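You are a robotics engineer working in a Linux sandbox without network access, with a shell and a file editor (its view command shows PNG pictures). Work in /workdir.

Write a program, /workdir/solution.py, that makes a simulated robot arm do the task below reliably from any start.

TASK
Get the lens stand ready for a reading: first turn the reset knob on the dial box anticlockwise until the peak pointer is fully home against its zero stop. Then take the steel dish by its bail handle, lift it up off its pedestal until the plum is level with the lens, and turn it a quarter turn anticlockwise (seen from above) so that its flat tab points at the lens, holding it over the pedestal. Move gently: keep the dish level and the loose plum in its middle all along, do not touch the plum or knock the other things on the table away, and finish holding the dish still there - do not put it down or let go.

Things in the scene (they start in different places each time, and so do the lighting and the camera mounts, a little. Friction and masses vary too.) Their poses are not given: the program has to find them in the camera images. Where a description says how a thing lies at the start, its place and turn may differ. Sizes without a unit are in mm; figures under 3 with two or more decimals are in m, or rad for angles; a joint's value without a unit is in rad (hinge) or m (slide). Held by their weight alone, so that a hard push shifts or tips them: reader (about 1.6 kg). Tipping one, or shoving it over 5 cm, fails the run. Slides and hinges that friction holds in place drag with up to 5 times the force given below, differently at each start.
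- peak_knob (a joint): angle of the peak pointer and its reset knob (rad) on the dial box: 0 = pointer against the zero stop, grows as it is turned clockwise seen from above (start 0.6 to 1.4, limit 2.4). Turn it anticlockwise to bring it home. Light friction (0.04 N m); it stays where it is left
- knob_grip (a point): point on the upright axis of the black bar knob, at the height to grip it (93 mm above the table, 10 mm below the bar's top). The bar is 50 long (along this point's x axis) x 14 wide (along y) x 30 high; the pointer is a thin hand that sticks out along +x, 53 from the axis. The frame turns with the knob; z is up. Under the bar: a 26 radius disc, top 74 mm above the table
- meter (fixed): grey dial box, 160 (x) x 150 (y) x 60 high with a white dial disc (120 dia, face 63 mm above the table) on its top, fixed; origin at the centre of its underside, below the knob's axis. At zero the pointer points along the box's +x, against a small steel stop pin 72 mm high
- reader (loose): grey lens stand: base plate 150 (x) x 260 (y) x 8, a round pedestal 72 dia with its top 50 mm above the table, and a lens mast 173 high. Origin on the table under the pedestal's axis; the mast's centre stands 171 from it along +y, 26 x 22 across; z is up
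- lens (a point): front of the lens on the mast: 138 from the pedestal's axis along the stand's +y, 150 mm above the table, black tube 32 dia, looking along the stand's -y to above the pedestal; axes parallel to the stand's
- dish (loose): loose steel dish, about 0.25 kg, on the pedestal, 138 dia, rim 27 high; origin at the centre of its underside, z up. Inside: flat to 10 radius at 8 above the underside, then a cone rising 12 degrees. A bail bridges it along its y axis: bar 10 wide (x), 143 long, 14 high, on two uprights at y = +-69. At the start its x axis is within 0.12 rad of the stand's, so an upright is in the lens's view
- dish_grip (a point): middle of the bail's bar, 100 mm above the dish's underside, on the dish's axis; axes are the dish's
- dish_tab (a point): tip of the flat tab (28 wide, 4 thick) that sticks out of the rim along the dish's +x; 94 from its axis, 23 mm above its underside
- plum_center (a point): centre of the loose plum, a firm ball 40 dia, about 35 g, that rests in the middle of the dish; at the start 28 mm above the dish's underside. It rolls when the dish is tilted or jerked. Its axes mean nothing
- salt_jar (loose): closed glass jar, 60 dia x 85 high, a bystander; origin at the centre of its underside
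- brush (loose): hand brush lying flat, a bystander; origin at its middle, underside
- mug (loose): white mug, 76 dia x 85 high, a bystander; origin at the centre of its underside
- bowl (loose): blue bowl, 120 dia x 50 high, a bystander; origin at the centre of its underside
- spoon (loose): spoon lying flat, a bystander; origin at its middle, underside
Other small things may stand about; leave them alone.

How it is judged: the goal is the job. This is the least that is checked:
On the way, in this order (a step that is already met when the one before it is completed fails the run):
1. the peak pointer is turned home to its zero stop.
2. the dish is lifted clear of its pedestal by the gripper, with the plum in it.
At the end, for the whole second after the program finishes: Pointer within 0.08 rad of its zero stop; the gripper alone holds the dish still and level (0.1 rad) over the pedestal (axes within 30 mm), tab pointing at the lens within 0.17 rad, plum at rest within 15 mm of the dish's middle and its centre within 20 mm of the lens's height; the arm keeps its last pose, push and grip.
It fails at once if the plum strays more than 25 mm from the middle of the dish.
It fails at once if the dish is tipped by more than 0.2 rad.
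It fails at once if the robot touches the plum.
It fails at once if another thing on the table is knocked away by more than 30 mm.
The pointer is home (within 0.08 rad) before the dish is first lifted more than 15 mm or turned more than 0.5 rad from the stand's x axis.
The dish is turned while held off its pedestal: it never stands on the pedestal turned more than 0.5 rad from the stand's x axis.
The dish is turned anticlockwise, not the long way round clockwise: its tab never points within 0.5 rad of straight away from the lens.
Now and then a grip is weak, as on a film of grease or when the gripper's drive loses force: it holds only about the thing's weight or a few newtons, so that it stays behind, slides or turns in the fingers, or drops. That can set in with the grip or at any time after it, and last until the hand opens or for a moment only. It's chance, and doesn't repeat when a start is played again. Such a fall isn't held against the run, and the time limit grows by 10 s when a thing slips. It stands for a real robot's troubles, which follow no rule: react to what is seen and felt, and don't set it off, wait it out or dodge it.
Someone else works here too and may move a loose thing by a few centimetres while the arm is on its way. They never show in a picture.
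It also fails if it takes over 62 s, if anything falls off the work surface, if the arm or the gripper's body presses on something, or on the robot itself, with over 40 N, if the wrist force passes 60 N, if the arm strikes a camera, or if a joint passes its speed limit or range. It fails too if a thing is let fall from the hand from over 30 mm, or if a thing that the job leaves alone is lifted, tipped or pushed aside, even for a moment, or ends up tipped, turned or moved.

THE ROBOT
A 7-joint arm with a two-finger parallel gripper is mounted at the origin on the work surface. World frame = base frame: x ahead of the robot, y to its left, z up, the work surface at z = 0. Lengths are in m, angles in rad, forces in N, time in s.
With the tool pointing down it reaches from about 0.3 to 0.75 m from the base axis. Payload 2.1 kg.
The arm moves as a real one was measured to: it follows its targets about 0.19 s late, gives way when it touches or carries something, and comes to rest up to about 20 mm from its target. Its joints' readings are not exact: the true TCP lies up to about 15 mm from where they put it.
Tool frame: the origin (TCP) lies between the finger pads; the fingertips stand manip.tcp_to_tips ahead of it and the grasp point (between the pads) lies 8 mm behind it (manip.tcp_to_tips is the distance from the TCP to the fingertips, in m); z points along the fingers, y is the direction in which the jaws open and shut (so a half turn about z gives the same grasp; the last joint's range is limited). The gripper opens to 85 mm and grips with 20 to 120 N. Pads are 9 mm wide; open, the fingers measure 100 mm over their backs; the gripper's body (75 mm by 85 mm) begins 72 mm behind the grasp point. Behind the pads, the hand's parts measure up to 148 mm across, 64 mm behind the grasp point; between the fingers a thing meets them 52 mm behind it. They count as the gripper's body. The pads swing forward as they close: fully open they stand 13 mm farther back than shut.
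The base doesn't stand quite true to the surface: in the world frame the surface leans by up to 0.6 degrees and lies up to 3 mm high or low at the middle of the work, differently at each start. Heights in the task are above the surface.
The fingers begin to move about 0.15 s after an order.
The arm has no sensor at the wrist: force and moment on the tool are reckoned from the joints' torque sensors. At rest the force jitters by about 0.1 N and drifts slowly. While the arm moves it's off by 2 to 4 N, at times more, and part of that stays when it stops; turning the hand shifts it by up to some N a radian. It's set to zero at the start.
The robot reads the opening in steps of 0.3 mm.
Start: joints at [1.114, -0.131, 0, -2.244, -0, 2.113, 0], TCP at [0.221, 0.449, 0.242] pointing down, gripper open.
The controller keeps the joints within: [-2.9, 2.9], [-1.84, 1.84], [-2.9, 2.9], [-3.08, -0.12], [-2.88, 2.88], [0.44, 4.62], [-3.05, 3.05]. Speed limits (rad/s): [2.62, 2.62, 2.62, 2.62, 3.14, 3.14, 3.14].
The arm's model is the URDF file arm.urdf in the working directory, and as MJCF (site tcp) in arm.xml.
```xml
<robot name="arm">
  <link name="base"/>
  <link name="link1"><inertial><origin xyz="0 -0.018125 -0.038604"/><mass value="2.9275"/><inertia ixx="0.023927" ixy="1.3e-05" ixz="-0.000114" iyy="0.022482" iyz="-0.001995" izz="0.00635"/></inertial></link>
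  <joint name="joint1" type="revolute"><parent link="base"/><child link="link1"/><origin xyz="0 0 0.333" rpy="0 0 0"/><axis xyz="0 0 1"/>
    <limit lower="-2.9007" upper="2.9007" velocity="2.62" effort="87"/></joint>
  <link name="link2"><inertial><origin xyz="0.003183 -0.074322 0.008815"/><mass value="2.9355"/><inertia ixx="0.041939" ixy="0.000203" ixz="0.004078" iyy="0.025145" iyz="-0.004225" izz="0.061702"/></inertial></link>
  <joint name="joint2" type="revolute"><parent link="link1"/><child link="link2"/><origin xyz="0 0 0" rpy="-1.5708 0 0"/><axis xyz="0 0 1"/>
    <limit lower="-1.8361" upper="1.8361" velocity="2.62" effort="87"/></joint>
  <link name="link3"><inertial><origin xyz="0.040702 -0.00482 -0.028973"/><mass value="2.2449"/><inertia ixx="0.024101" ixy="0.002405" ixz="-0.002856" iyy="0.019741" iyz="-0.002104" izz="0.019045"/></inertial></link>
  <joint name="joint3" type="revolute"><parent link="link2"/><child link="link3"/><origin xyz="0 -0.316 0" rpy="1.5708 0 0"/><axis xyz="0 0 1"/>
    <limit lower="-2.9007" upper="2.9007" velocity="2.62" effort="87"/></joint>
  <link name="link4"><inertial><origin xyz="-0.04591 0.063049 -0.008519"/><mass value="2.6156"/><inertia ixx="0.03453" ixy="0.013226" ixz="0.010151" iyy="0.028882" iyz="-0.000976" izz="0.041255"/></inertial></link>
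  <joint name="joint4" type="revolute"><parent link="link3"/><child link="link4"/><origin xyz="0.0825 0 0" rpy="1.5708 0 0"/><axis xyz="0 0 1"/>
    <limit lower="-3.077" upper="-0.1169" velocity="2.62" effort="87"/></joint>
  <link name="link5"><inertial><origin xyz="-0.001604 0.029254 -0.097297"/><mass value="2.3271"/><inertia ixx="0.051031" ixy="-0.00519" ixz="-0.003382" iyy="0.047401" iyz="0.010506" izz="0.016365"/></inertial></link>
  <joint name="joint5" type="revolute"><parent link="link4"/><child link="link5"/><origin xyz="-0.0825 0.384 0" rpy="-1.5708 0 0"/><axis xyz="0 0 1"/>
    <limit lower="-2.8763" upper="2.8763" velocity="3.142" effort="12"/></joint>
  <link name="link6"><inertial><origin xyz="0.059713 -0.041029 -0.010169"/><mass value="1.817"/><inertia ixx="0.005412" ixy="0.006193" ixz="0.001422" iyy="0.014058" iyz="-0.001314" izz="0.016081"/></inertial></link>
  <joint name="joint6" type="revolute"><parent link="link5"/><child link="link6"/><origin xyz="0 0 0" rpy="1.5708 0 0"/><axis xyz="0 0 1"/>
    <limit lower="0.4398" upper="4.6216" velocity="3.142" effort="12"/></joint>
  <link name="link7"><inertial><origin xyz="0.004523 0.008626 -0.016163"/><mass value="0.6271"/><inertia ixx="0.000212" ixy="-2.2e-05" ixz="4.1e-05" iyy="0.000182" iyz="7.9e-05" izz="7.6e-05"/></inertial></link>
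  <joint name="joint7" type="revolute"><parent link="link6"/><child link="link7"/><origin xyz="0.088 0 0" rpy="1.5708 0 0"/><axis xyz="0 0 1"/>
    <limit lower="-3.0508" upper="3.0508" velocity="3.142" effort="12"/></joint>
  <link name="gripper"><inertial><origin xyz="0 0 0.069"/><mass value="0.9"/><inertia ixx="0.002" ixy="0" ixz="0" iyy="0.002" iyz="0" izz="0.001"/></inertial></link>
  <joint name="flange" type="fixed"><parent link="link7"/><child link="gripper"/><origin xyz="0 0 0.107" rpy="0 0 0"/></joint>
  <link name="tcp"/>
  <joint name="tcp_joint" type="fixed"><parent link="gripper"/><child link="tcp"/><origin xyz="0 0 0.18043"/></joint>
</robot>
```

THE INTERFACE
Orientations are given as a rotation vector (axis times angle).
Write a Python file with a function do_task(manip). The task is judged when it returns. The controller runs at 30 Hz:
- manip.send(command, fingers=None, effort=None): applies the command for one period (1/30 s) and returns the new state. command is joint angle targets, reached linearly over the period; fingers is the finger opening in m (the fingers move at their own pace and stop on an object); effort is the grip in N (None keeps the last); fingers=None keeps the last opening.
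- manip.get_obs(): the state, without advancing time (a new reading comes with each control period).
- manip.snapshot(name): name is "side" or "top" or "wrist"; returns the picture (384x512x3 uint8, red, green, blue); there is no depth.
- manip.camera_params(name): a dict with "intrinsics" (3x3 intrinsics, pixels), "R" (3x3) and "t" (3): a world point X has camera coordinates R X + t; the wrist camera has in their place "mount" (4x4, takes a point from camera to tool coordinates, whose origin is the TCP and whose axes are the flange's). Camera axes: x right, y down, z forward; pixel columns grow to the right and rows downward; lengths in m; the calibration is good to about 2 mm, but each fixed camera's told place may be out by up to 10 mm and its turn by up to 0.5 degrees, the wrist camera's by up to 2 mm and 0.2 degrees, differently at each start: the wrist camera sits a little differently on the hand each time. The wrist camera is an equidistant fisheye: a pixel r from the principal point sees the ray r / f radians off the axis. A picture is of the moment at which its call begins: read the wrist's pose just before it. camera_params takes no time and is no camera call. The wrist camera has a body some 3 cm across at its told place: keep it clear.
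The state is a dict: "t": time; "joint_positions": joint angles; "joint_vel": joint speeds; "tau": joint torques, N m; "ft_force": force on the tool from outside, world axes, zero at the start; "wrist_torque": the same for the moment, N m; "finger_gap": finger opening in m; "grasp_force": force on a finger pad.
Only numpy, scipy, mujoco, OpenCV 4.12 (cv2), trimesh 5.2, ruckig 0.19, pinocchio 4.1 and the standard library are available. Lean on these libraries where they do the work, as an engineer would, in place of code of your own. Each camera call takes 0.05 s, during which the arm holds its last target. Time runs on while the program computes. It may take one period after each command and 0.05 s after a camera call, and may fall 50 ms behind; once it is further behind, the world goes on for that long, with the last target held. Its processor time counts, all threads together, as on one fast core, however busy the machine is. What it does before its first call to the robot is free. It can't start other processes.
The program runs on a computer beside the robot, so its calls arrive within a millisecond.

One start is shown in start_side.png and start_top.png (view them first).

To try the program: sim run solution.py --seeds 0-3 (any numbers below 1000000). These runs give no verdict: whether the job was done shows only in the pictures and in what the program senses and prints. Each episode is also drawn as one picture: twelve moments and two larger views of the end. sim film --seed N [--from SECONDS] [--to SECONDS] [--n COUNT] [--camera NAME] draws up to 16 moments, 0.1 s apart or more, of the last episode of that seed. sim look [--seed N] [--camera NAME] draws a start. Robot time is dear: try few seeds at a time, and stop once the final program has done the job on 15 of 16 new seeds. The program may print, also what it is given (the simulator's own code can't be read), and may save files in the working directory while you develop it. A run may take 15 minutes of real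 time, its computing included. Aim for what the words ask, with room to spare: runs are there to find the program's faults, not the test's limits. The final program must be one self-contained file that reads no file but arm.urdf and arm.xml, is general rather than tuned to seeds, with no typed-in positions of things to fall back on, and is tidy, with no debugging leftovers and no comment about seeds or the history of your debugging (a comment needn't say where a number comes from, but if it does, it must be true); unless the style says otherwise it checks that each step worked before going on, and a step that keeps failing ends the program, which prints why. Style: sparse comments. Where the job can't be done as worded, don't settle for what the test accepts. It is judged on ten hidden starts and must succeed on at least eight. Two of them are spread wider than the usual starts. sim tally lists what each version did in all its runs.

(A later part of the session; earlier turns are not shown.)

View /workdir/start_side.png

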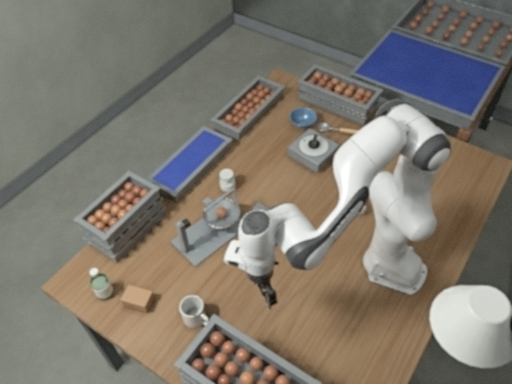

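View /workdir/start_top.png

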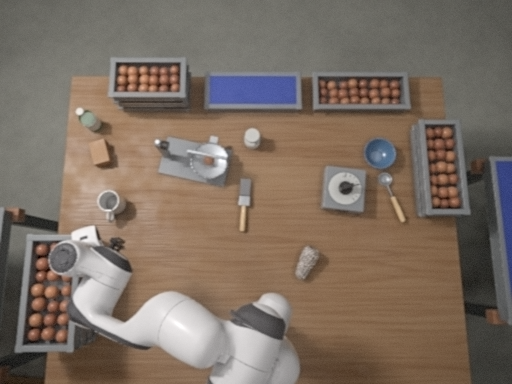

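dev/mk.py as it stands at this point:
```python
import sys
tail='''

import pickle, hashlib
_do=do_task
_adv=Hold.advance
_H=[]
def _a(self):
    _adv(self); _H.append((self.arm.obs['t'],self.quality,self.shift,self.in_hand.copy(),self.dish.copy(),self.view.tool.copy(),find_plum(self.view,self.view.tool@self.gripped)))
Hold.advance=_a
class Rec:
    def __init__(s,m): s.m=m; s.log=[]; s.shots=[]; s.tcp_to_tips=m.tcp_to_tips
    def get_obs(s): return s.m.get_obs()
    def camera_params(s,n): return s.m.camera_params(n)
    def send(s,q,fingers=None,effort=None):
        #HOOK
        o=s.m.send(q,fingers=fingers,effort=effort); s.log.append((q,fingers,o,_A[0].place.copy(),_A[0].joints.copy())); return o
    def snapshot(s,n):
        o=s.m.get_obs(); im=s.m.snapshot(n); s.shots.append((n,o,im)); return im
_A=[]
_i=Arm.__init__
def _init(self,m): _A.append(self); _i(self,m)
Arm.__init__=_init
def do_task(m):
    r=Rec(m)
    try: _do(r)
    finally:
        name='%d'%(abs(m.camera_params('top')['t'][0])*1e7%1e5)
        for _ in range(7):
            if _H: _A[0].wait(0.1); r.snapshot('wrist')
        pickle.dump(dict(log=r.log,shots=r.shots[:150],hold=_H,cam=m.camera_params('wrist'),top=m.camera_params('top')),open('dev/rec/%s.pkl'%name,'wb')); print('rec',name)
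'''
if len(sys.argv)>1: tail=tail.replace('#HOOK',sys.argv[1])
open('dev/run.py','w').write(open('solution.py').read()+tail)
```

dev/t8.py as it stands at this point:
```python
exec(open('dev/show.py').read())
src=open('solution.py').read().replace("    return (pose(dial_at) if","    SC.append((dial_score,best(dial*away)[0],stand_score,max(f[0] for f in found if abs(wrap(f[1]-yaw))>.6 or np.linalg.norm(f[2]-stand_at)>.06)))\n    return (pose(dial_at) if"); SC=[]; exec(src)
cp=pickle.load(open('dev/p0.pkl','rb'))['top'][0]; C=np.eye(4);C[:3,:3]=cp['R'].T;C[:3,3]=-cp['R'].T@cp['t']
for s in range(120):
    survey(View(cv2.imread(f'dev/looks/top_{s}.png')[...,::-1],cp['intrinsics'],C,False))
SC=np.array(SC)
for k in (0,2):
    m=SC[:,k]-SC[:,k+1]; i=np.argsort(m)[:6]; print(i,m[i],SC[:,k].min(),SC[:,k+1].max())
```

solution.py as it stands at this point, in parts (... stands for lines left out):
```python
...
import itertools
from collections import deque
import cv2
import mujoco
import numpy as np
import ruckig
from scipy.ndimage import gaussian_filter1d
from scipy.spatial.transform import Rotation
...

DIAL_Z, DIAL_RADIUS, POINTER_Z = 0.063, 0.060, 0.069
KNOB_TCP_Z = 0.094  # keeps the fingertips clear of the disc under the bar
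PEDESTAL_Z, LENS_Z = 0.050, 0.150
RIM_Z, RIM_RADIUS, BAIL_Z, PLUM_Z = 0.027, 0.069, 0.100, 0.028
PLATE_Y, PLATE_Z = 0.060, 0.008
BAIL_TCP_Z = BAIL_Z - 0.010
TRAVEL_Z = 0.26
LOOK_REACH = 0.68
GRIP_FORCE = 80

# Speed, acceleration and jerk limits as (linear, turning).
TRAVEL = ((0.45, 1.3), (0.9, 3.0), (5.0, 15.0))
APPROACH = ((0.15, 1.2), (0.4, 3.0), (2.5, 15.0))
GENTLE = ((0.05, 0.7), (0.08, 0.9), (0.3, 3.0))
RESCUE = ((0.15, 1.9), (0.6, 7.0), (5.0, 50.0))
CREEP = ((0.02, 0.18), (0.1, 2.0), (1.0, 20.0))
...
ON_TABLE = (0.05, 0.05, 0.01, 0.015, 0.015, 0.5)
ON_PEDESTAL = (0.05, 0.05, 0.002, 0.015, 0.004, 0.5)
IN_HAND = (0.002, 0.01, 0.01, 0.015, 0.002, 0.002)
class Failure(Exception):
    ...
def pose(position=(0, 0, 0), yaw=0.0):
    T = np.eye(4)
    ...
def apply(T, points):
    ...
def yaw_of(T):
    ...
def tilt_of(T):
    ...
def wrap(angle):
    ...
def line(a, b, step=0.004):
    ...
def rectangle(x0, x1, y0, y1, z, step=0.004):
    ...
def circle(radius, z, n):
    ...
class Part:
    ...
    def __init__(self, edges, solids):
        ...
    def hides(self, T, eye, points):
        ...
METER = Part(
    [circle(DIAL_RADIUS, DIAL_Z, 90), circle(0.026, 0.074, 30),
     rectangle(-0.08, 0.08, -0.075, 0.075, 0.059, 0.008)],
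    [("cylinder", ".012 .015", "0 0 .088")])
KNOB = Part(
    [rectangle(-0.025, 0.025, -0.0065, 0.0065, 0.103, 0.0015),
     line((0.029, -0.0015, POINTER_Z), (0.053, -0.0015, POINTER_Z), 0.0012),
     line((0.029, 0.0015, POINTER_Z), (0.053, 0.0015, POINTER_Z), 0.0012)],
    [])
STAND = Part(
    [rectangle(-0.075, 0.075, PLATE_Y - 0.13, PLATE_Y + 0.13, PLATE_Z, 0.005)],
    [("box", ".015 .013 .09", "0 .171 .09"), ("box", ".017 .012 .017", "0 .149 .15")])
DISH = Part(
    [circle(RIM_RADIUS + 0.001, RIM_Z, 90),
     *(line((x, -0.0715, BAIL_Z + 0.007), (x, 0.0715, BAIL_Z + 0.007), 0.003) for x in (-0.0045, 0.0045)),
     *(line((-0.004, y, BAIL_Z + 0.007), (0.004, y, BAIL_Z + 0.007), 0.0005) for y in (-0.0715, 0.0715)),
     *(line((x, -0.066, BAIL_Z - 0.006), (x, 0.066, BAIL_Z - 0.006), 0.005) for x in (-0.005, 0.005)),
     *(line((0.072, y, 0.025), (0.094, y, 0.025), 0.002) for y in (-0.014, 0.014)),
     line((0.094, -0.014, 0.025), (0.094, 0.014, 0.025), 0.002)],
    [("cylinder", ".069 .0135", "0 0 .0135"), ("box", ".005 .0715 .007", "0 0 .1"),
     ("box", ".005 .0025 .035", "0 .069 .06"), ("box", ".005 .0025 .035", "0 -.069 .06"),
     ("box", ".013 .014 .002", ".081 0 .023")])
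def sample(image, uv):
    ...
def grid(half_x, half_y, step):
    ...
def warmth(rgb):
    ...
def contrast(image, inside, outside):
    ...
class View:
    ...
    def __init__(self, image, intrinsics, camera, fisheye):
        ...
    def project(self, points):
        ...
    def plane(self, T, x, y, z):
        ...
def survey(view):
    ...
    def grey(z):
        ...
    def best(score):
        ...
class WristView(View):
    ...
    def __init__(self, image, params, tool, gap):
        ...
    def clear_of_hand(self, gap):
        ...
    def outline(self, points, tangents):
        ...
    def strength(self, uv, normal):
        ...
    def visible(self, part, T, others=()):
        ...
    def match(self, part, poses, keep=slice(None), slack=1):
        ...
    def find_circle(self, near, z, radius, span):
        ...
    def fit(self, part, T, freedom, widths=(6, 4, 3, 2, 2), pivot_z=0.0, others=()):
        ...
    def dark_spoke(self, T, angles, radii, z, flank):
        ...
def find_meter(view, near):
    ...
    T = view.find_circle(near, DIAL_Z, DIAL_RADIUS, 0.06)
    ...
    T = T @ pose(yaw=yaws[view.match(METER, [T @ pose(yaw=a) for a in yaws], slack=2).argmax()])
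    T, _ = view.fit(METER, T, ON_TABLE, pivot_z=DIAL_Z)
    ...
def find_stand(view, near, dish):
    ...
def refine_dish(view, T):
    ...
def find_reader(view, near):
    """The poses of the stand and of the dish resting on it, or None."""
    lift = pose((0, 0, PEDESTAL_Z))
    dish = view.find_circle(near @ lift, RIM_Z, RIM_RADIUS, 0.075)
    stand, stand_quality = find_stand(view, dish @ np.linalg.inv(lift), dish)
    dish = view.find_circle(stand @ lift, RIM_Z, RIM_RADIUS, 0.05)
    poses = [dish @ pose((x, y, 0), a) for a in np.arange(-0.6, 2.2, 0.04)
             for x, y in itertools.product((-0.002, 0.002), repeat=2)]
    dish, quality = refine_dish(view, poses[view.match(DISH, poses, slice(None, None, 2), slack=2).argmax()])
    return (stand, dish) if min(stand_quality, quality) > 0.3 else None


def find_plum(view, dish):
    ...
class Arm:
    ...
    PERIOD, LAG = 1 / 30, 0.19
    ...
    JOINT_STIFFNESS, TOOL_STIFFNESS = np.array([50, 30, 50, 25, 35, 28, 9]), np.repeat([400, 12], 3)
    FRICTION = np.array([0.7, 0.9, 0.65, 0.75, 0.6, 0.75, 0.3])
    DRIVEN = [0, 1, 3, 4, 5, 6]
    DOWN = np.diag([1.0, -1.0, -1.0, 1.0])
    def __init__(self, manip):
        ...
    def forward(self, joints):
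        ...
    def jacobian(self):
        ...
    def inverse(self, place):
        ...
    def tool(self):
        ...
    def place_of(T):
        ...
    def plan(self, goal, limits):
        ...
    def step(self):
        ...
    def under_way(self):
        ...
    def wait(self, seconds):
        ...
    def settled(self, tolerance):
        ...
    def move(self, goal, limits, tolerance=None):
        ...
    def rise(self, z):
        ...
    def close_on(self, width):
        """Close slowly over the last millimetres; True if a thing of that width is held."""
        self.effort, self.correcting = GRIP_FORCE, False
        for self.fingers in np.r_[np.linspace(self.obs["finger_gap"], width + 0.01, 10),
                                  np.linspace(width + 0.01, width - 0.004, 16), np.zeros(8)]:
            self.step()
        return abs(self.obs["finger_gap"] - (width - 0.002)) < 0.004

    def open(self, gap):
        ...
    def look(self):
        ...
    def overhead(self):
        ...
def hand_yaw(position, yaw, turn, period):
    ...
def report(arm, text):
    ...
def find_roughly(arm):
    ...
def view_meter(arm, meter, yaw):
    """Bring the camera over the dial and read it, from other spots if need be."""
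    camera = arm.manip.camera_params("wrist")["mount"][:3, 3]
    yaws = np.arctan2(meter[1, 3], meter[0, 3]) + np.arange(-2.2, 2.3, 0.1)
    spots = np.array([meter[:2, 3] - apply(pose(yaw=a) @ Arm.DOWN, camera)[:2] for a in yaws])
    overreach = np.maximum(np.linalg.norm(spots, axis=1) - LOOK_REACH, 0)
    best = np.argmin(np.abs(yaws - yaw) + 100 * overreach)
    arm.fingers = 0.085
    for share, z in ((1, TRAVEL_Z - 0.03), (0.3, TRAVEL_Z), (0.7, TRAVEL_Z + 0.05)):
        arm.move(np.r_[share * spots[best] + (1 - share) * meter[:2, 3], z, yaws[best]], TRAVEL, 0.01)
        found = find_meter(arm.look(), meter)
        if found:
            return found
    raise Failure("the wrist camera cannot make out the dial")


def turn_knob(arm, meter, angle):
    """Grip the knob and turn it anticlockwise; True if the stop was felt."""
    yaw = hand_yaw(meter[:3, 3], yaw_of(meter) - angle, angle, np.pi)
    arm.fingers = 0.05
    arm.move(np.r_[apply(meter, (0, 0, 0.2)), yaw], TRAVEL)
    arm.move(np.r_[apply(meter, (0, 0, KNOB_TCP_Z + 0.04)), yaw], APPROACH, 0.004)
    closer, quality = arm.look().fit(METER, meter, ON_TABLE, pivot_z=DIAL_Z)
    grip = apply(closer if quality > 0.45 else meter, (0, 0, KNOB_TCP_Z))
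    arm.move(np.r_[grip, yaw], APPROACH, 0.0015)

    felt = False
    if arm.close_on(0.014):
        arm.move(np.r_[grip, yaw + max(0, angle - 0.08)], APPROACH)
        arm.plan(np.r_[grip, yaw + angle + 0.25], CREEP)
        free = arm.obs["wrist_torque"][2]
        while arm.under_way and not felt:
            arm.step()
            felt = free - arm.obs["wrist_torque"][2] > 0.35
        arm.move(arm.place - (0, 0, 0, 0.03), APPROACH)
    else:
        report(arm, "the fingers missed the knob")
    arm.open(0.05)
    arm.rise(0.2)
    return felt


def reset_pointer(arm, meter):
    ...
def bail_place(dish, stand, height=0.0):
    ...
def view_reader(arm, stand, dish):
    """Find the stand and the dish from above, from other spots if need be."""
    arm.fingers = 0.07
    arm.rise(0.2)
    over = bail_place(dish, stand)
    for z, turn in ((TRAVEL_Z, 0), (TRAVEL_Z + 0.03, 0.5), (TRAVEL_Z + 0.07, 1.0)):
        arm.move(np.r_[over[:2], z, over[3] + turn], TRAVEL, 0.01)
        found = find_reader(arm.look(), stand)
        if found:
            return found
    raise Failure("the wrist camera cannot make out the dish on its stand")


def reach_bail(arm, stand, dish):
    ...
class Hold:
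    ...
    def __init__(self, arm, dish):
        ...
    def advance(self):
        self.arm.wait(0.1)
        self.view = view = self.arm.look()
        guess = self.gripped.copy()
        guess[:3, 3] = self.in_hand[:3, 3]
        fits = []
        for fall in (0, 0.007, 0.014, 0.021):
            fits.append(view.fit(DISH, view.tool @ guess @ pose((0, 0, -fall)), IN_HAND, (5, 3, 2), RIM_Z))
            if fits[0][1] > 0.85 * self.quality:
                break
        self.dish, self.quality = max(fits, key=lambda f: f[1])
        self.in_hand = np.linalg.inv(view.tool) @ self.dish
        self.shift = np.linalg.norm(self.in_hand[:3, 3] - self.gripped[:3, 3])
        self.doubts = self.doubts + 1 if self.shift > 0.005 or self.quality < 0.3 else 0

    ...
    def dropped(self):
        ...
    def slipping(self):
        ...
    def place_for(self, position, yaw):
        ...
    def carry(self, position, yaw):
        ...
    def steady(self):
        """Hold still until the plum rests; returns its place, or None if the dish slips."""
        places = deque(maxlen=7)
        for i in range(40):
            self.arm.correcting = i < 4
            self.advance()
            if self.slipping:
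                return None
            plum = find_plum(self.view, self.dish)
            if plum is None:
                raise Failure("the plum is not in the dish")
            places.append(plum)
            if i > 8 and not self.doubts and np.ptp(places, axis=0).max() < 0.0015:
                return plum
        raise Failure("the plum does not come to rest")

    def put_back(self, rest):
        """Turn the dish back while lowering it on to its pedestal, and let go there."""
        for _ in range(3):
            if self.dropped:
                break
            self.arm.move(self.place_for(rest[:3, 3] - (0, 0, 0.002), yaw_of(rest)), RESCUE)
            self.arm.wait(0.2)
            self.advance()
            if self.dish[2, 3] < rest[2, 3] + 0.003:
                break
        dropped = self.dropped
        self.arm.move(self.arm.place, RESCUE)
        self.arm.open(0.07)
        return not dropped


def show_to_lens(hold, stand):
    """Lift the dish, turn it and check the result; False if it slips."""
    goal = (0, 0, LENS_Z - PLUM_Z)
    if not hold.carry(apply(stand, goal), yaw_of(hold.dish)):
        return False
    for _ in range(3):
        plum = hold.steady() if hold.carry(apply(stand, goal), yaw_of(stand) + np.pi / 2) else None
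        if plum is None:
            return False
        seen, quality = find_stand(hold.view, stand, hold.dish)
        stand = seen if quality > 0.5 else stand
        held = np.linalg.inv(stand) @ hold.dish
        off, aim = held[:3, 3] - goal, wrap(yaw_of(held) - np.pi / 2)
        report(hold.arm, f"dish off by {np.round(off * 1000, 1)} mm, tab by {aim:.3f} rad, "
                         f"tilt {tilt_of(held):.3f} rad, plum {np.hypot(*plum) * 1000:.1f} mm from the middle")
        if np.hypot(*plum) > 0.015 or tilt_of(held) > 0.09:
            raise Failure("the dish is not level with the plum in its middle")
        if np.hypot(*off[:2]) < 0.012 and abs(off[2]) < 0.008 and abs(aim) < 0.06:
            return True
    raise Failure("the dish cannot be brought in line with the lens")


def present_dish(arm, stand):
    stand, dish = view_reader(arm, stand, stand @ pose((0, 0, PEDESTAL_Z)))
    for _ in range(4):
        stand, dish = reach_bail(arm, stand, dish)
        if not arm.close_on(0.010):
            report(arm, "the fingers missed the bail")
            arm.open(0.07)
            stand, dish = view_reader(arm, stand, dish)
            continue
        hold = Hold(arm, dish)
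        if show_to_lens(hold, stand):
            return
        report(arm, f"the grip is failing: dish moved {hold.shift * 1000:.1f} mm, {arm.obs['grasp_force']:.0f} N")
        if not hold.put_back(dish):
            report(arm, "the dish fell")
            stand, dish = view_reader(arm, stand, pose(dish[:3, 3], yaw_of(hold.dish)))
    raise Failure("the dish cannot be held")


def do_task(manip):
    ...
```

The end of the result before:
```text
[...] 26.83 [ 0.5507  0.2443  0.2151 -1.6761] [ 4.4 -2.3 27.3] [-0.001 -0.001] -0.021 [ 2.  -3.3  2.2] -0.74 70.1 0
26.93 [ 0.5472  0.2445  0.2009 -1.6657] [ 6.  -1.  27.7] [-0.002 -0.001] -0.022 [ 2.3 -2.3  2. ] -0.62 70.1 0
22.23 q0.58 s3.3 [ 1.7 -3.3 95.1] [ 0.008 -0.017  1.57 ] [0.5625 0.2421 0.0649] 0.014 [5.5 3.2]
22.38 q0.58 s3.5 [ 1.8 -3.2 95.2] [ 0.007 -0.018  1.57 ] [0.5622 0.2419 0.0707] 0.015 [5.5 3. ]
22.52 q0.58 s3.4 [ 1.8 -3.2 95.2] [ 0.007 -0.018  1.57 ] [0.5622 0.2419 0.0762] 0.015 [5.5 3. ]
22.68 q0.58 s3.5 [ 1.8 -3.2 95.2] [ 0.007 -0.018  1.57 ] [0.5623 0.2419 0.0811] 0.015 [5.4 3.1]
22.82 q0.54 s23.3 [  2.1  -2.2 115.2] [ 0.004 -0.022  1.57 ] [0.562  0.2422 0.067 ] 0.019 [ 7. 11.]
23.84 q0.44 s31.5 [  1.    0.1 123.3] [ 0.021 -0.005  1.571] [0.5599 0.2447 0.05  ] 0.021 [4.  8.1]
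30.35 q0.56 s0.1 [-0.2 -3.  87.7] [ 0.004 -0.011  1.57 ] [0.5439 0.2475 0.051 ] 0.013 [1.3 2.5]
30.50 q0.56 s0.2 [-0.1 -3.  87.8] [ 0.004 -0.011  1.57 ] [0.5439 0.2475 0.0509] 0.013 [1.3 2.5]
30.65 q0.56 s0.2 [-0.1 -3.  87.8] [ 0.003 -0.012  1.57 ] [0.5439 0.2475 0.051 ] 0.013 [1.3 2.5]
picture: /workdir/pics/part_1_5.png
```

```bash
cd /workdir; python - <<'E'
s=open('solution.py').read()
a=s.index("    def put_back"); b=s.index("def show_to_lens")
s=s[:a]+'''    def put_back(self, rest):
        """Turn the dish back while lowering it on to its pedestal and let go; False if it falls first."""
        arm = self.arm
        for _ in range(3):
            arm.plan(self.place_for(rest[:3, 3] - (0, 0, 0.002), yaw_of(rest)), RESCUE)
            while arm.clock < arm.path.duration + Arm.LAG and not self.dropped:
                arm.step()
            if self.dropped:
                arm.move(np.r_[arm.place[:2], max(arm.place[2], CLEAR_Z), arm.place[3]], RESCUE)
                arm.open(WIDE_OPEN)
                return False
            self.advance()
            if self.dish[2, 3] < rest[2, 3] + 0.004:
                arm.open(WIDE_OPEN)
                return True
        raise Failure("the dish cannot be set down for a new grip")


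'''+s[b:]
s=s.replace("TRAVEL_Z = 0.26\n","CLEAR_Z, TRAVEL_Z = 0.20, 0.26\n").replace("GRIP_FORCE = 80\n","GRIP_FORCE, WIDE_OPEN = 80, 0.085\n")
s=s.replace("arm.rise(0.2)","arm.rise(CLEAR_Z)").replace("(0, 0, 0.2)), yaw]","(0, 0, CLEAR_Z)), yaw]").replace("arm.fingers = 0.085","arm.fingers = WIDE_OPEN").replace("arm.fingers = 0.07","arm.fingers = WIDE_OPEN").replace("arm.open(0.07)","arm.open(WIDE_OPEN)")
s=s.replace('np.linspace(self.obs["finger_gap"], width + 0.01, 10)','np.arange(self.obs["finger_gap"], width + 0.01, -0.0045)')
s=s.replace("self.shift = np.linalg.norm(self.in_hand[:3, 3] - self.gripped[:3, 3])","self.shift = np.linalg.norm((self.in_hand - self.gripped)[:3, 3] * (1, 1, 0.7))  # depth is seen less well")
s=s.replace("places.append(plum)","places.append(np.r_[plum, self.in_hand[:3, 3]])").replace("Hold still until the plum rests; returns its place","Hold still until dish and plum rest; returns the plum's place").replace('"the plum does not come to rest"','"the dish and the plum do not come to rest"')
s=s.replace("RIM_Z, RIM_RADIUS, 0.075)","RIM_Z, RIM_RADIUS, 0.11)")
open('solution.py','w').write(s)
E
cat > dev/t9.py <<'E'
exec(open('dev/show.py').read())
for n in ALL+(4495,):
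    d=load(n);V=views(d);m,s=rough(d);v=V[3][1]; S0,D0=find_reader(v,s); E=[]
    for a in np.arange(8)*np.pi/4:
        r=find_reader(v,pose(S0[:3,3]*(1,1,0)+.09*np.array([np.cos(a),np.sin(a),0]),yaw_of(S0)+.22*np.cos(3*a)))
        E.append([9,9,9] if r is None else [np.linalg.norm(apply(r[1],(0,0,.1))-apply(D0,(0,0,.1))),abs(yaw_of(r[1])-yaw_of(D0)),np.linalg.norm((r[0]-S0)[:3,3])])
    print(n,np.max(E,0),v.match(DISH,[D0],v.visible(DISH,D0)),(np.linalg.inv(S0)@D0)[:3,3])
E
python dev/t9.py; python dev/mk.py "if len(_H)>=12 and getattr(s,'n',0)<8: s.n=getattr(s,'n',0)+1; fingers=0.013"; sim run dev/run.py --seeds 5
```

```bash
cd /workdir; cat solution.py
```

```text
57884 [0.0002 0.0004 0.0003] [0.5746] [0.0014 0.0015 0.0515]
41349 [0.0002 0.0016 0.0004] [0.567] [-0.0027  0.0006  0.0518]
67495 [0.0003 0.0003 0.0004] [0.5149] [-0.0001 -0.0008  0.0519]
47006 [0.0003 0.0005 0.0005] [0.5308] [-0.0059 -0.0016  0.0504]
63521 [0.0001 0.0007 0.0002] [0.5692] [ 0.0007 -0.0039  0.0518]
96882 [0.0001 0.0001 0.0001] [0.5375] [-0.0005 -0.0022  0.0524]
seed 5: ran (43.31 s, 0.31 s of it while the program computed)
  peaks (forces smoothed over 0.04 s; joint_speed as a share of its limit): {'wrist_N': 14.43, 'joint_speed': 0.64}
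  printed:
      2.8 s  pointer at 0.99 rad
     12.9 s  pointer at 0.00 rad, stop felt
     22.9 s  the grip is failing: dish moved 17.0 mm, 0 N
     24.7 s  the dish fell
     40.9 s  dish off by [ 3.4 -1.8 -1.7] mm, tab by 0.000 rad, tilt 0.018 rad, plum 8.2 mm from the middle
     40.9 s  done
    rec 4495
seed 5 drawn, picture: /workdir/pics/film_15_5.png
1 run
Traceback (most recent call last):
  File "/workdir/dev/t9.py", line 3, in <module>
    d=load(n);V=views(d);m,s=rough(d);v=V[3][1]; S0,D0=find_reader(v,s); E=[]
  File "<string>", line 6, in load
_pickle.UnpicklingError: pickle data was truncated
```

```text
"""Turn the peak pointer home, then lift the dish and turn its tab to the lens."""
import itertools
from collections import deque

import cv2
import mujoco
import numpy as np
import ruckig
from scipy.ndimage import gaussian_filter1d
from scipy.spatial.transform import Rotation

cv2.setNumThreads(1)

DIAL_Z, DIAL_RADIUS, POINTER_Z = 0.063, 0.060, 0.069
KNOB_TCP_Z = 0.094  # keeps the fingertips clear of the disc under the bar
PEDESTAL_Z, LENS_Z = 0.050, 0.150
RIM_Z, RIM_RADIUS, BAIL_Z, PLUM_Z = 0.027, 0.069, 0.100, 0.028
PLATE_Y, PLATE_Z = 0.060, 0.008
BAIL_TCP_Z = BAIL_Z - 0.010
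CLEAR_Z, TRAVEL_Z = 0.20, 0.26
LOOK_REACH = 0.68
GRIP_FORCE, WIDE_OPEN = 80, 0.085

# Speed, acceleration and jerk limits as (linear, turning).
TRAVEL = ((0.45, 1.3), (0.9, 3.0), (5.0, 15.0))
APPROACH = ((0.15, 1.2), (0.4, 3.0), (2.5, 15.0))
GENTLE = ((0.05, 0.7), (0.08, 0.9), (0.3, 3.0))
RESCUE = ((0.15, 1.9), (0.6, 7.0), (5.0, 50.0))
CREEP = ((0.02, 0.18), (0.1, 2.0), (1.0, 20.0))

# How far a fit may move a part along and about its own x, y and z.
ON_TABLE = (0.05, 0.05, 0.01, 0.015, 0.015, 0.5)
ON_PEDESTAL = (0.05, 0.05, 0.002, 0.015, 0.004, 0.5)
IN_HAND = (0.002, 0.01, 0.01, 0.015, 0.002, 0.002)


class Failure(Exception):
    pass


# ---------------------------------------------------------------- geometry

def pose(position=(0, 0, 0), yaw=0.0):
    T = np.eye(4)
    T[:2, :2] = [[np.cos(yaw), -np.sin(yaw)], [np.sin(yaw), np.cos(yaw)]]
    T[:3, 3] = position
    return T


def apply(T, points):
    return np.asarray(points) @ T[:3, :3].T + T[:3, 3]


def yaw_of(T):
    return np.arctan2(T[1, 0], T[0, 0])


def tilt_of(T):
    return np.arccos(min(1.0, abs(T[2, 2])))


def wrap(angle):
    return (angle + np.pi) % (2 * np.pi) - np.pi


def line(a, b, step=0.004):
    """Edge samples as rows of (point, tangent)."""
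    a, b = np.array(a, float), np.array(b, float)
    length = np.linalg.norm(b - a)
    n = max(3, int(length / step))
    s = (np.arange(n)[:, None] + 1) / (n + 1)
    return np.hstack([a + s * (b - a), np.tile((b - a) / length, (n, 1))])


def rectangle(x0, x1, y0, y1, z, step=0.004):
    c = [(x0, y0, z), (x1, y0, z), (x1, y1, z), (x0, y1, z)]
    return np.vstack([line(c[i - 1], c[i], step) for i in range(4)])


def circle(radius, z, n):
    a = np.linspace(0, 2 * np.pi, n, endpoint=False)
    c, s = np.cos(a), np.sin(a)
    return np.column_stack([radius * c, radius * s, z + 0 * a, -s, c, 0 * a])


class Part:
    """A rigid thing: the edges to match in a picture and the solids that hide edges."""

    def __init__(self, edges, solids):
        edges = np.vstack(edges)
        self.points, self.tangents = edges[:, :3], edges[:, 3:]
        geoms = "".join('<geom type="%s" size="%s" pos="%s"/>' % s for s in solids)
        self.model = mujoco.MjModel.from_xml_string(f"<mujoco><worldbody>{geoms}</worldbody></mujoco>")
        self.data = mujoco.MjData(self.model)
        mujoco.mj_forward(self.model, self.data)

    def hides(self, T, eye, points):
        inverse = np.linalg.inv(T)
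        eye = apply(inverse, eye)
        rays = apply(inverse, points) - eye
        length = np.linalg.norm(rays, axis=1)
        hit, distance = np.zeros(len(rays), np.int32), np.zeros(len(rays))
        mujoco.mj_multiRay(self.model, self.data, eye, (rays / length[:, None]).ravel(),
                           None, 1, -1, hit, distance, None, len(rays), 10.0)
        return (hit >= 0) & (distance < length - 0.002)


METER = Part(
    [circle(DIAL_RADIUS, DIAL_Z, 90), circle(0.026, 0.074, 30),
     rectangle(-0.08, 0.08, -0.075, 0.075, 0.059, 0.008)],
    [("cylinder", ".012 .015", "0 0 .088")])
KNOB = Part(
    [rectangle(-0.025, 0.025, -0.0065, 0.0065, 0.103, 0.0015),
     line((0.029, -0.0015, POINTER_Z), (0.053, -0.0015, POINTER_Z), 0.0012),
     line((0.029, 0.0015, POINTER_Z), (0.053, 0.0015, POINTER_Z), 0.0012)],
    [])
STAND = Part(
    [rectangle(-0.075, 0.075, PLATE_Y - 0.13, PLATE_Y + 0.13, PLATE_Z, 0.005)],
    [("box", ".015 .013 .09", "0 .171 .09"), ("box", ".017 .012 .017", "0 .149 .15")])
DISH = Part(
    [circle(RIM_RADIUS + 0.001, RIM_Z, 90),
     *(line((x, -0.0715, BAIL_Z + 0.007), (x, 0.0715, BAIL_Z + 0.007), 0.003) for x in (-0.0045, 0.0045)),
     *(line((-0.004, y, BAIL_Z + 0.007), (0.004, y, BAIL_Z + 0.007), 0.0005) for y in (-0.0715, 0.0715)),
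     *(line((x, -0.066, BAIL_Z - 0.006), (x, 0.066, BAIL_Z - 0.006), 0.005) for x in (-0.005, 0.005)),
     *(line((0.072, y, 0.025), (0.094, y, 0.025), 0.002) for y in (-0.014, 0.014)),
     line((0.094, -0.014, 0.025), (0.094, 0.014, 0.025), 0.002)],
    [("cylinder", ".069 .0135", "0 0 .0135"), ("box", ".005 .0715 .007", "0 0 .1"),
     ("box", ".005 .0025 .035", "0 .069 .06"), ("box", ".005 .0025 .035", "0 -.069 .06"),
     ("box", ".013 .014 .002", ".081 0 .023")])


# ------------------------------------------------------------------ vision

def sample(image, uv):
    flat = uv.reshape(-1, uv.shape[-2], 2).astype(np.float32)
    values = cv2.remap(image, flat, None, cv2.INTER_LINEAR)
    return values.reshape(uv.shape[:-1] + image.shape[2:])


def grid(half_x, half_y, step):
    nx, ny = round(half_x / step), round(half_y / step)
    return np.meshgrid(np.arange(-nx, nx + 1) * step, np.arange(-ny, ny + 1) * step, indexing="ij")


def warmth(rgb):
    """High on wood and on the plum, near zero on grey, white and black."""
    return (rgb[..., 0] - rgb[..., 2]) / (rgb.sum(-1) + 30)


def contrast(image, inside, outside):
    kernel = inside / inside.sum() - outside / outside.sum()
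    return cv2.filter2D(image, -1, kernel.astype(np.float32), borderType=cv2.BORDER_REPLICATE)


class View:
    """A picture with its camera; `camera` takes camera coordinates to the world."""

    def __init__(self, image, intrinsics, camera, fisheye):
        self.image = image.astype(np.float32)
        self.focal, self.centre = np.diag(intrinsics)[:2], intrinsics[:2, 2]
        self.camera, self.fisheye = camera, fisheye

    def project(self, points):
        c = (points - self.camera[:3, 3]) @ self.camera[:3, :3]
        if self.fisheye:
            r = np.hypot(c[..., 0], c[..., 1]) + 1e-12
            scale = np.arctan2(r, c[..., 2]) / r
        else:
            scale = 1 / c[..., 2]
        return c[..., :2] * scale[..., None] * self.focal + self.centre

    def plane(self, T, x, y, z):
        """The picture resampled on the plane at height z of frame T."""
        return sample(self.image, self.project(apply(T, np.stack([x, y, z + 0 * x], -1))))


def survey(view):
    """Rough poses of the dial box and the stand from an overhead picture."""
    step, frame = 0.005, pose((0.53, 0, 0))
    x, y = grid(0.34, 0.66, step)
    reachable = (np.abs(np.hypot(x + frame[0, 3], y) - 0.53) < 0.25) & (np.abs(x) < 0.23)
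    wood = np.median(warmth(view.plane(frame, x, y, 0.0))[reachable])

    def grey(z):
        w = warmth(view.plane(frame, x, y, z)) / wood
        return np.clip(1.6 - 2 * np.abs(w), 0, 1)

    def best(score):
        i = np.unravel_index(np.argmax(np.where(reachable, score, -9)), score.shape)
        return score[i], apply(frame, (x[i], y[i], 0))

    r = np.hypot(*grid(0.12, 0.12, step))
    light = np.log(view.plane(frame, x, y, DIAL_Z).mean(-1) + 10)
    face = (r > 0.034) & (r < 0.056)
    knob_contrast = contrast(light, face, r < 0.02).clip(max=0.4)
    box_contrast = contrast(light, face, (r > 0.064) & (r < 0.075)).clip(max=0.15)
    box = grey(DIAL_Z)
    dial = (1.5 * knob_contrast + 2 * box_contrast + contrast(box, r < 0.074, r > 0.105)
            + contrast(box, r < 0.02, face).clip(max=0))
    dial_score, dial_at = best(dial)

    away = np.hypot(x + frame[0, 3] - dial_at[0], y - dial_at[1]) > 0.12
    plum = contrast(grey(PEDESTAL_Z + PLUM_Z), (r > 0.03) & (r < 0.062), r < 0.018)
    plate, found = grey(PLATE_Z), []
    u, v = grid(0.24, 0.24, step)
    for yaw in np.arange(-np.pi, np.pi, np.pi / 18):
        c, s = np.cos(yaw), np.sin(yaw)
        out = np.maximum(np.abs(c * u + s * v) - 0.075, np.abs(c * v - s * u - PLATE_Y) - 0.13)
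        score, at = best((contrast(plate, out < 0, (out > 0.005) & (out < 0.035)) + plum) * away)
        found.append((score, yaw, at))
    stand_score, yaw, stand_at = max(found, key=lambda f: f[0])
    return (pose(dial_at) if dial_score > 1.2 else None), (pose(stand_at, yaw) if stand_score > 0.8 else None)


class WristView(View):
    """A wrist picture in which known parts are located by their edges."""

    def __init__(self, image, params, tool, gap):
        super().__init__(image, params["intrinsics"], tool @ params["mount"], True)
        self.tool = tool
        rgb = cv2.GaussianBlur(self.image, (0, 0), 0.8)
        red, green, blue = cv2.split(rgb)
        light = (red + green + blue) / 3
        channels = cv2.merge([light, red - blue]) / float(np.median(light[:240:4, ::4]))
        self.gradient = cv2.merge([cv2.Sobel(channels, -1, 1, 0, scale=1 / 8),
                                   cv2.Sobel(channels, -1, 0, 1, scale=1 / 8)])
        self.clear = self.clear_of_hand(gap)

    def clear_of_hand(self, gap):
        mask = np.zeros(self.image.shape[:2], np.uint8)
        mask[4:, 4:-4] = 1
        tip = 0.013 - 0.013 * (gap / 0.085) ** 2
        knuckle = self.project(apply(self.tool, (-0.012, 0, tip - 0.05)))
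        mask[int(knuckle[1]):] = 0
        for side in (-1, 1):
            corners = [(x * half, side * (gap / 2 + y), z)
                       for z, half, back in ((tip, 0.008, 0.011), (tip - 0.05, 0.02, 0.035))
                       for x, y in itertools.product((-1, 1), (-0.003, back))]
            hull = cv2.convexHull(self.project(apply(self.tool, corners)).astype(np.int32))
            cv2.fillConvexPoly(mask, hull, 0)
        return mask

    def outline(self, points, tangents):
        """Pixels and unit normals of edge samples."""
        uv = self.project(points)
        d = self.project(points + 1e-4 * tangents) - uv
        return uv, d[..., ::-1] * (-1, 1) / np.linalg.norm(d, axis=-1, keepdims=True)

    def strength(self, uv, normal):
        """Edge strength across the normal, 0 to 1, less that of edges that run another way."""
        g = sample(self.gradient, uv)
        nx, ny = normal[..., :1], normal[..., 1:]
        across = np.abs(g[..., :2] * nx + g[..., 2:] * ny)
        along = np.abs(g[..., :2] * ny - g[..., 2:] * nx)
        return (np.maximum(across - along, 0) / (across + 0.05)) @ np.float32([0.6, 0.8])

    def visible(self, part, T, others=()):
        points = apply(T, part.points)
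        seen = sample(self.clear, self.project(points)) > 0
        for solid, at in ((part, T), *others):
            seen &= ~solid.hides(at, self.camera[:3, 3], points)
        return seen

    def match(self, part, poses, keep=slice(None), slack=1):
        """Mean edge strength, within `slack` pixels of the part's edges, for each pose."""
        poses = np.array(poses)
        turn = poses[:, :3, :3].transpose(0, 2, 1)
        uv, normal = self.outline(part.points[keep] @ turn + poses[:, None, :3, 3], part.tangents[keep] @ turn)
        return np.max([self.strength(uv + s * normal, normal) for s in range(-slack, slack + 1)], 0).mean(-1)

    def find_circle(self, near, z, radius, span):
        """The frame `near`, shifted to the best circle on its plane at height z."""
        step = 0.002
        x, y = grid(span + radius, span + radius, step)
        rgb = self.plane(near, x, y, z)
        channels = cv2.GaussianBlur(cv2.merge([rgb.mean(-1), rgb[..., 0] - rgb[..., 2]]), (0, 0), 0.8)
        g = cv2.Sobel(channels, -1, 0, 1) + 1j * cv2.Sobel(channels, -1, 1, 0)
        field = (g * g).sum(-1)
        field /= np.abs(field) + (0.2 * np.median(rgb)) ** 2
        u, v = grid(radius + 0.006, radius + 0.006, step)
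        ring = np.exp(2j * np.arctan2(v, u) - ((np.hypot(u, v) - radius) / 0.003) ** 2)
        score = sum(cv2.filter2D(f(field).astype(np.float32), -1, f(ring)) for f in (np.real, np.imag))
        i = np.unravel_index(np.argmax(np.where(np.hypot(x, y) < span, score, -np.inf)), score.shape)
        return near @ pose((x[i], y[i], 0))

    def fit(self, part, T, freedom, widths=(6, 4, 3, 2, 2), pivot_z=0.0, others=()):
        """Refine a pose and rate it. `freedom` is the expected change along and about the part's axes."""
        seen = self.visible(part, T, others)
        if seen.sum() < 25:
            return T, 0.0
        stiffness, total = 1 / np.array(freedom) ** 2, np.zeros(6)
        arms = part.points[seen] - (0, 0, pivot_z)
        for width in widths:
            points = apply(T, part.points[seen])
            uv, normal = self.outline(points, part.tangents[seen] @ T[:3, :3].T)
            offsets = np.arange(-width, width + 0.1, 0.5)
            profile = self.strength(uv[:, None] + offsets[:, None] * normal[:, None], normal[:, None])
            profile *= np.exp(-0.25 * (offsets / width) ** 2)
            peak = offsets[profile.argmax(1)]
            near = profile ** 4 * (np.abs(offsets - peak[:, None]) <= 1) + 1e-12
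            miss = near @ offsets / near.sum(1)
            slope = np.stack([((self.project(points + 1e-5 * axis) - uv) * normal).sum(1) / 1e-5
                              for axis in T[:3, :3].T], 1)
            J = np.hstack([slope, np.cross(arms, slope)])
            change = np.zeros(6)
            for scale in (width, width / 2, width / 3):
                weight = 0.5 * profile.max(1) / (1 + ((miss - J @ change) / scale) ** 2)
                change = np.linalg.solve((J.T * weight) @ J + np.diag(stiffness),
                                         (J.T * weight) @ miss - stiffness * total)
            total += change
            move = pose(change[:3] + (0, 0, pivot_z))
            move[:3, :3] = Rotation.from_rotvec(change[3:]).as_matrix()
            T = T @ move @ pose((0, 0, -pivot_z))
        return T, self.match(part, [T], seen)[0]

    def dark_spoke(self, T, angles, radii, z, flank):
        """How much darker than its flanks a radial line on the dial is, at each angle."""
        a = angles[:, None]
        light = [self.plane(T, radii * np.cos(a) - s * np.sin(a), radii * np.sin(a) + s * np.cos(a), z)
                 .mean(-1) + 1 for s in (0, -flank, flank)]
        return (1 - 2 * light[0] / (light[1] + light[2])).mean(1)


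def find_meter(view, near):
    """The dial box's pose and the pointer's angle from its stop, or None."""
    T = view.find_circle(near, DIAL_Z, DIAL_RADIUS, 0.06)
    yaws = np.arange(0, 2 * np.pi, 0.05)
    T = T @ pose(yaw=yaws[view.match(METER, [T @ pose(yaw=a) for a in yaws], slack=2).argmax()])
    T, _ = view.fit(METER, T, ON_TABLE, pivot_z=DIAL_Z)

    # The box is nearly square: its scale, a tick every 0.3 rad, shows which side is +x.
    ticks, radii = -0.3 * np.arange(9), np.linspace(0.051, 0.056, 5)
    yaws = (np.arange(4)[:, None] * np.pi / 2 + np.linspace(-0.06, 0.06, 13)).ravel()
    scale = view.dark_spoke(T, (yaws[:, None] + ticks).ravel(), radii, DIAL_Z, 0.004).reshape(len(yaws), -1)
    T, quality = view.fit(METER, T @ pose(yaw=yaws[scale.mean(1).argmax()]), ON_TABLE, (4, 3, 2), DIAL_Z)
< truncated lines 336-434 >
...      break
            joints[self.DRIVEN] += np.linalg.solve(self.jacobian()[:, self.DRIVEN], error)
        low, high = self.model.jnt_range.T
        if np.abs(joints - self.joints).max() > 0.5 or np.any((joints < low + 0.05) | (joints > high - 0.05)):
            raise Failure(f"{np.round(place, 3)} is out of the arm's reach")
        return joints

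    def tool(self):
        return self.forward(self.obs["joint_positions"])

    @staticmethod
    def place_of(T):
        return np.r_[T[:3, 3], yaw_of(T)]

    def plan(self, goal, limits):
        request = ruckig.InputParameter(4)
        request.current_position, request.target_position = list(self.place), list(goal)
        request.current_velocity, request.current_acceleration = list(self.speed), list(self.acceleration)
        request.max_velocity, request.max_acceleration, request.max_jerk = ([a, a, a, b] for a, b in limits)
        request.synchronization = ruckig.Synchronization.Phase
        self.path = ruckig.Trajectory(4)
        ruckig.Ruckig(4).calculate(request, self.path)
        self.clock = 0.0

    def step(self):
        """One period along the path, with the joints' friction and sag trimmed out."""
        self.clock += self.PERIOD
        self.place, self.speed, self.acceleration = map(np.array, self.path.at_time(self.clock))
        joints, now = self.inverse(self.place), self.obs["t"]
        past = np.array(self.history)
        due = np.array([np.interp(now - self.LAG, past[:, 0], column) for column in past[:, 1:].T])
        J = self.jacobian()
        stiffness = np.diag(self.JOINT_STIFFNESS) + J.T * self.TOOL_STIFFNESS @ J
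        if self.correcting:
            self.error = np.clip(due - self.obs["joint_positions"], -0.03, 0.03)
            self.trim = np.clip(self.trim + 2 * self.PERIOD * stiffness @ self.error, -4, 4)
        self.heading = np.clip(self.heading + (joints - self.joints) / 0.003, -1, 1)
        self.joints = joints
        command = joints + 0.4 * self.error + np.linalg.solve(stiffness, self.trim + self.heading * self.FRICTION)
        self.obs = self.manip.send(command, fingers=self.fingers, effort=self.effort)
        self.history.append(np.r_[self.obs["t"], joints])

    @property
    def under_way(self):
        return self.clock < self.path.duration

    def wait(self, seconds):
        for _ in range(round(seconds / self.PERIOD)):
            self.step()

    def settled(self, tolerance):
        near = np.linalg.norm((self.tool()[:3, 3] - self.place[:3]) * (1, 1, 0.3)) < tolerance
        return near and np.abs(self.obs["joint_vel"]).max() < 15 * tolerance

    def move(self, goal, limits, tolerance=None):
        self.plan(goal, limits)
        while self.under_way:
            self.step()
        for _ in range(30):
            if tolerance is None or self.settled(tolerance):
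                break
            self.step()

    def rise(self, z):
        if self.place[2] < z:
            self.move(np.r_[self.place[:2], z, self.place[3]], APPROACH)

    def close_on(self, width):
        """Close slowly over the last millimetres; True if a thing of that width is held."""
        self.effort, self.correcting = GRIP_FORCE, False
        for self.fingers in np.r_[np.arange(self.obs["finger_gap"], width + 0.01, -0.0045),
                                  np.linspace(width + 0.01, width - 0.004, 16), np.zeros(8)]:
            self.step()
        return abs(self.obs["finger_gap"] - (width - 0.002)) < 0.004

    def open(self, gap):
        for self.fingers in np.r_[self.obs["finger_gap"] + np.linspace(0, 0.008, 8), np.full(10, gap)]:
            self.step()
        self.correcting = True

    def look(self):
        self.obs = self.manip.get_obs()
        tool = self.tool()
        return WristView(self.manip.snapshot("wrist"), self.manip.camera_params("wrist"), tool, self.obs["finger_gap"])

    def overhead(self):
        params = self.manip.camera_params("top")
        to_camera = pose(params["t"])
        to_camera[:3, :3] = params["R"]
        return View(self.manip.snapshot("top"), params["intrinsics"], np.linalg.inv(to_camera), False)


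def hand_yaw(position, yaw, turn, period):
    """The yaw, give or take `period`, that keeps the last joint most central during a turn."""
    middle = np.arctan2(position[1], position[0]) - turn / 2
    return yaw + period * round((middle - yaw) / period)


# -------------------------------------------------------------------- task

def report(arm, text):
    print(f"{arm.obs['t']:5.1f} s  {text}")


def find_roughly(arm):
    for _ in range(2):
        meter, stand = survey(arm.overhead())
        if meter is not None and stand is not None:
            return meter, stand
        aside = np.copysign(0.35, arm.place[1])
        arm.rise(TRAVEL_Z + 0.06)
        arm.move(np.r_[apply(pose(yaw=aside), arm.place[:3]), arm.place[3] + aside], TRAVEL, 0.01)
    raise Failure("the overhead camera does not show both the dial box and the stand")


def view_meter(arm, meter, yaw):
    """Bring the camera over the dial and read it, from other spots if need be."""
    camera = arm.manip.camera_params("wrist")["mount"][:3, 3]
    yaws = np.arctan2(meter[1, 3], meter[0, 3]) + np.arange(-2.2, 2.3, 0.1)
    spots = np.array([meter[:2, 3] - apply(pose(yaw=a) @ Arm.DOWN, camera)[:2] for a in yaws])
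    overreach = np.maximum(np.linalg.norm(spots, axis=1) - LOOK_REACH, 0)
    best = np.argmin(np.abs(yaws - yaw) + 100 * overreach)
    arm.fingers = WIDE_OPEN
    for share, z in ((1, TRAVEL_Z - 0.03), (0.3, TRAVEL_Z), (0.7, TRAVEL_Z + 0.05)):
        arm.move(np.r_[share * spots[best] + (1 - share) * meter[:2, 3], z, yaws[best]], TRAVEL, 0.01)
        found = find_meter(arm.look(), meter)
        if found:
            return found
    raise Failure("the wrist camera cannot make out the dial")


def turn_knob(arm, meter, angle):
    """Grip the knob and turn it anticlockwise; True if the stop was felt."""
    yaw = hand_yaw(meter[:3, 3], yaw_of(meter) - angle, angle, np.pi)
    arm.fingers = 0.05
    arm.move(np.r_[apply(meter, (0, 0, CLEAR_Z)), yaw], TRAVEL)
    arm.move(np.r_[apply(meter, (0, 0, KNOB_TCP_Z + 0.04)), yaw], APPROACH, 0.004)
    closer, quality = arm.look().fit(METER, meter, ON_TABLE, pivot_z=DIAL_Z)
    grip = apply(closer if quality > 0.45 else meter, (0, 0, KNOB_TCP_Z))
    arm.move(np.r_[grip, yaw], APPROACH, 0.0015)

    felt = False
    if arm.close_on(0.014):
        arm.move(np.r_[grip, yaw + max(0, angle - 0.08)], APPROACH)
        arm.plan(np.r_[grip, yaw + angle + 0.25], CREEP)
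        free = arm.obs["wrist_torque"][2]
        while arm.under_way and not felt:
            arm.step()
            felt = free - arm.obs["wrist_torque"][2] > 0.35
        arm.move(arm.place - (0, 0, 0, 0.03), APPROACH)
    else:
        report(arm, "the fingers missed the knob")
    arm.open(0.05)
    arm.rise(CLEAR_Z)
    return felt


def reset_pointer(arm, meter):
    meter, angle = view_meter(arm, meter, np.arctan2(meter[1, 3], meter[0, 3]) - 0.5)
    report(arm, f"pointer at {angle:.2f} rad")
    for _ in range(3):
        felt = turn_knob(arm, meter, angle)
        meter, angle = view_meter(arm, meter, arm.place[3])
        report(arm, f"pointer at {angle:.2f} rad, stop {'felt' if felt else 'not felt'}")
        if angle < (0.06 if felt else 0.025):
            return
    raise Failure("the pointer will not go home")


def bail_place(dish, stand, height=0.0):
    """The hand's place on the bail, with the camera over the dish's +y side."""
    to_go = np.pi / 2 - wrap(yaw_of(dish) - yaw_of(stand))
    yaw = hand_yaw(dish[:3, 3], yaw_of(dish) - np.pi / 2, to_go, 2 * np.pi)
    return np.r_[apply(dish, (0, 0, BAIL_TCP_Z + height)), yaw]


def view_reader(arm, stand, dish):
    """Find the stand and the dish from above, from other spots if need be."""
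    arm.fingers = WIDE_OPEN
    arm.rise(CLEAR_Z)
    over = bail_place(dish, stand)
    for z, turn in ((TRAVEL_Z, 0), (TRAVEL_Z + 0.03, 0.5), (TRAVEL_Z + 0.07, 1.0)):
        arm.move(np.r_[over[:2], z, over[3] + turn], TRAVEL, 0.01)
        found = find_reader(arm.look(), stand)
        if found:
            return found
    raise Failure("the wrist camera cannot make out the dish on its stand")


def reach_bail(arm, stand, dish):
    """Come down in stages, looking again at each, until the open fingers straddle the bail."""
    tolerance = 0.0015
    for _ in range(8):
        before = bail_place(dish, stand)
        high = arm.place[2] > before[2] + 0.06
        arm.move(bail_place(dish, stand, 0.04 * high), APPROACH, 0.004 if high else 0.0012)
        view = arm.look()
        closer, quality = refine_dish(view, dish)
        place = bail_place(closer, stand)
        if quality < 0.38 or np.abs(place - before)[:3].max() > 0.008:
            report(arm, "the dish is not where it was seen")
            stand, dish = view_reader(arm, stand, dish)
            continue
        dish = closer
        if not high:
            miss = apply(np.linalg.inv(view.tool), place[:3])
            if np.linalg.norm(miss * (0.6, 1, 0.25)) < tolerance:
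                return stand, dish
            tolerance += 0.0007
    raise Failure("the fingers cannot be brought round the bail")


class Hold:
    """Carries the gripped dish and follows it with the wrist camera."""

    def __init__(self, arm, dish):
        self.arm = arm
        self.view = arm.look()
        self.dish, self.quality = refine_dish(self.view, dish)
        self.in_hand = self.gripped = np.linalg.inv(self.view.tool) @ self.dish
        self.shift, self.doubts = 0.0, 0

    def advance(self):
        self.arm.wait(0.1)
        self.view = view = self.arm.look()
        guess = self.gripped.copy()
        guess[:3, 3] = self.in_hand[:3, 3]
        fits = []
        for fall in (0, 0.007, 0.014, 0.021):
            fits.append(view.fit(DISH, view.tool @ guess @ pose((0, 0, -fall)), IN_HAND, (5, 3, 2), RIM_Z))
            if fits[0][1] > 0.85 * self.quality:
                break
        self.dish, self.quality = max(fits, key=lambda f: f[1])
        self.in_hand = np.linalg.inv(view.tool) @ self.dish
        self.shift = np.linalg.norm((self.in_hand - self.gripped)[:3, 3] * (1, 1, 0.7))  # depth is seen less well
        self.doubts = self.doubts + 1 if self.shift > 0.005 or self.quality < 0.3 else 0

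    @property
    def dropped(self):
        return self.arm.obs["finger_gap"] < 0.004

    @property
    def slipping(self):
        weak = self.arm.obs["grasp_force"] < GRIP_FORCE / 2
        return self.dropped or weak or self.doubts >= 2 or self.shift > 0.008

    def place_for(self, position, yaw):
        """The hand's place that puts the dish at that position and yaw."""
        turn = wrap(yaw - yaw_of(self.dish))
        offset = apply(pose(yaw=turn), self.view.tool[:3, 3] - self.dish[:3, 3])
        hand = yaw_of(self.view.tool) + turn
        return np.r_[position + offset, self.arm.place[3] + wrap(hand - self.arm.place[3])]

    def carry(self, position, yaw):
        self.arm.correcting = True
        self.arm.plan(self.place_for(position, yaw), GENTLE)
        while self.arm.under_way and not self.slipping:
            self.advance()
        return not self.slipping

    def steady(self):
        """Hold still until dish and plum rest; returns the plum's place, or None if the dish slips."""
        places = deque(maxlen=7)
        for i in range(40):
            self.arm.correcting = i < 4
            self.advance()
            if self.slipping:
                return None
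            plum = find_plum(self.view, self.dish)
            if plum is None:
                raise Failure("the plum is not in the dish")
            places.append(np.r_[plum, self.in_hand[:3, 3]])
            if i > 8 and not self.doubts and np.ptp(places, axis=0).max() < 0.0015:
                return plum
        raise Failure("the dish and the plum do not come to rest")

    def put_back(self, rest):
        """Turn the dish back while lowering it on to its pedestal and let go; False if it falls first."""
        arm = self.arm
        for _ in range(3):
            arm.plan(self.place_for(rest[:3, 3] - (0, 0, 0.002), yaw_of(rest)), RESCUE)
            while arm.clock < arm.path.duration + Arm.LAG and not self.dropped:
                arm.step()
            if self.dropped:
                arm.move(np.r_[arm.place[:2], max(arm.place[2], CLEAR_Z), arm.place[3]], RESCUE)
                arm.open(WIDE_OPEN)
                return False
            self.advance()
            if self.dish[2, 3] < rest[2, 3] + 0.004:
                arm.open(WIDE_OPEN)
                return True
        raise Failure("the dish cannot be set down for a new grip")


def show_to_lens(hold, stand):
    """Lift the dish, turn it and check the result; False if it slips."""
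    goal = (0, 0, LENS_Z - PLUM_Z)
    if not hold.carry(apply(stand, goal), yaw_of(hold.dish)):
        return False
    for _ in range(3):
        plum = hold.steady() if hold.carry(apply(stand, goal), yaw_of(stand) + np.pi / 2) else None
        if plum is None:
            return False
        seen, quality = find_stand(hold.view, stand, hold.dish)
        stand = seen if quality > 0.5 else stand
        held = np.linalg.inv(stand) @ hold.dish
        off, aim = held[:3, 3] - goal, wrap(yaw_of(held) - np.pi / 2)
        report(hold.arm, f"dish off by {np.round(off * 1000, 1)} mm, tab by {aim:.3f} rad, "
                         f"tilt {tilt_of(held):.3f} rad, plum {np.hypot(*plum) * 1000:.1f} mm from the middle")
        if np.hypot(*plum) > 0.015 or tilt_of(held) > 0.09:
            raise Failure("the dish is not level with the plum in its middle")
        if np.hypot(*off[:2]) < 0.012 and abs(off[2]) < 0.008 and abs(aim) < 0.06:
            return True
    raise Failure("the dish cannot be brought in line with the lens")


def present_dish(arm, stand):
    stand, dish = view_reader(arm, stand, stand @ pose((0, 0, PEDESTAL_Z)))
    for _ in range(4):
        stand, dish = reach_bail(arm, stand, dish)
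        if not arm.close_on(0.010):
            report(arm, "the fingers missed the bail")
            arm.open(WIDE_OPEN)
            stand, dish = view_reader(arm, stand, dish)
            continue
        hold = Hold(arm, dish)
        if show_to_lens(hold, stand):
            return
        report(arm, f"the grip is failing: dish moved {hold.shift * 1000:.1f} mm, {arm.obs['grasp_force']:.0f} N")
        if not hold.put_back(dish):
            report(arm, "the dish fell")
            stand, dish = view_reader(arm, stand, pose(dish[:3, 3], yaw_of(hold.dish)))
    raise Failure("the dish cannot be held")


def do_task(manip):
    arm = Arm(manip)
    try:
        meter, stand = find_roughly(arm)
        reset_pointer(arm, meter)
        present_dish(arm, stand)
        report(arm, "done")
    except Failure as reason:
        report(arm, f"stopped: {reason}")
```

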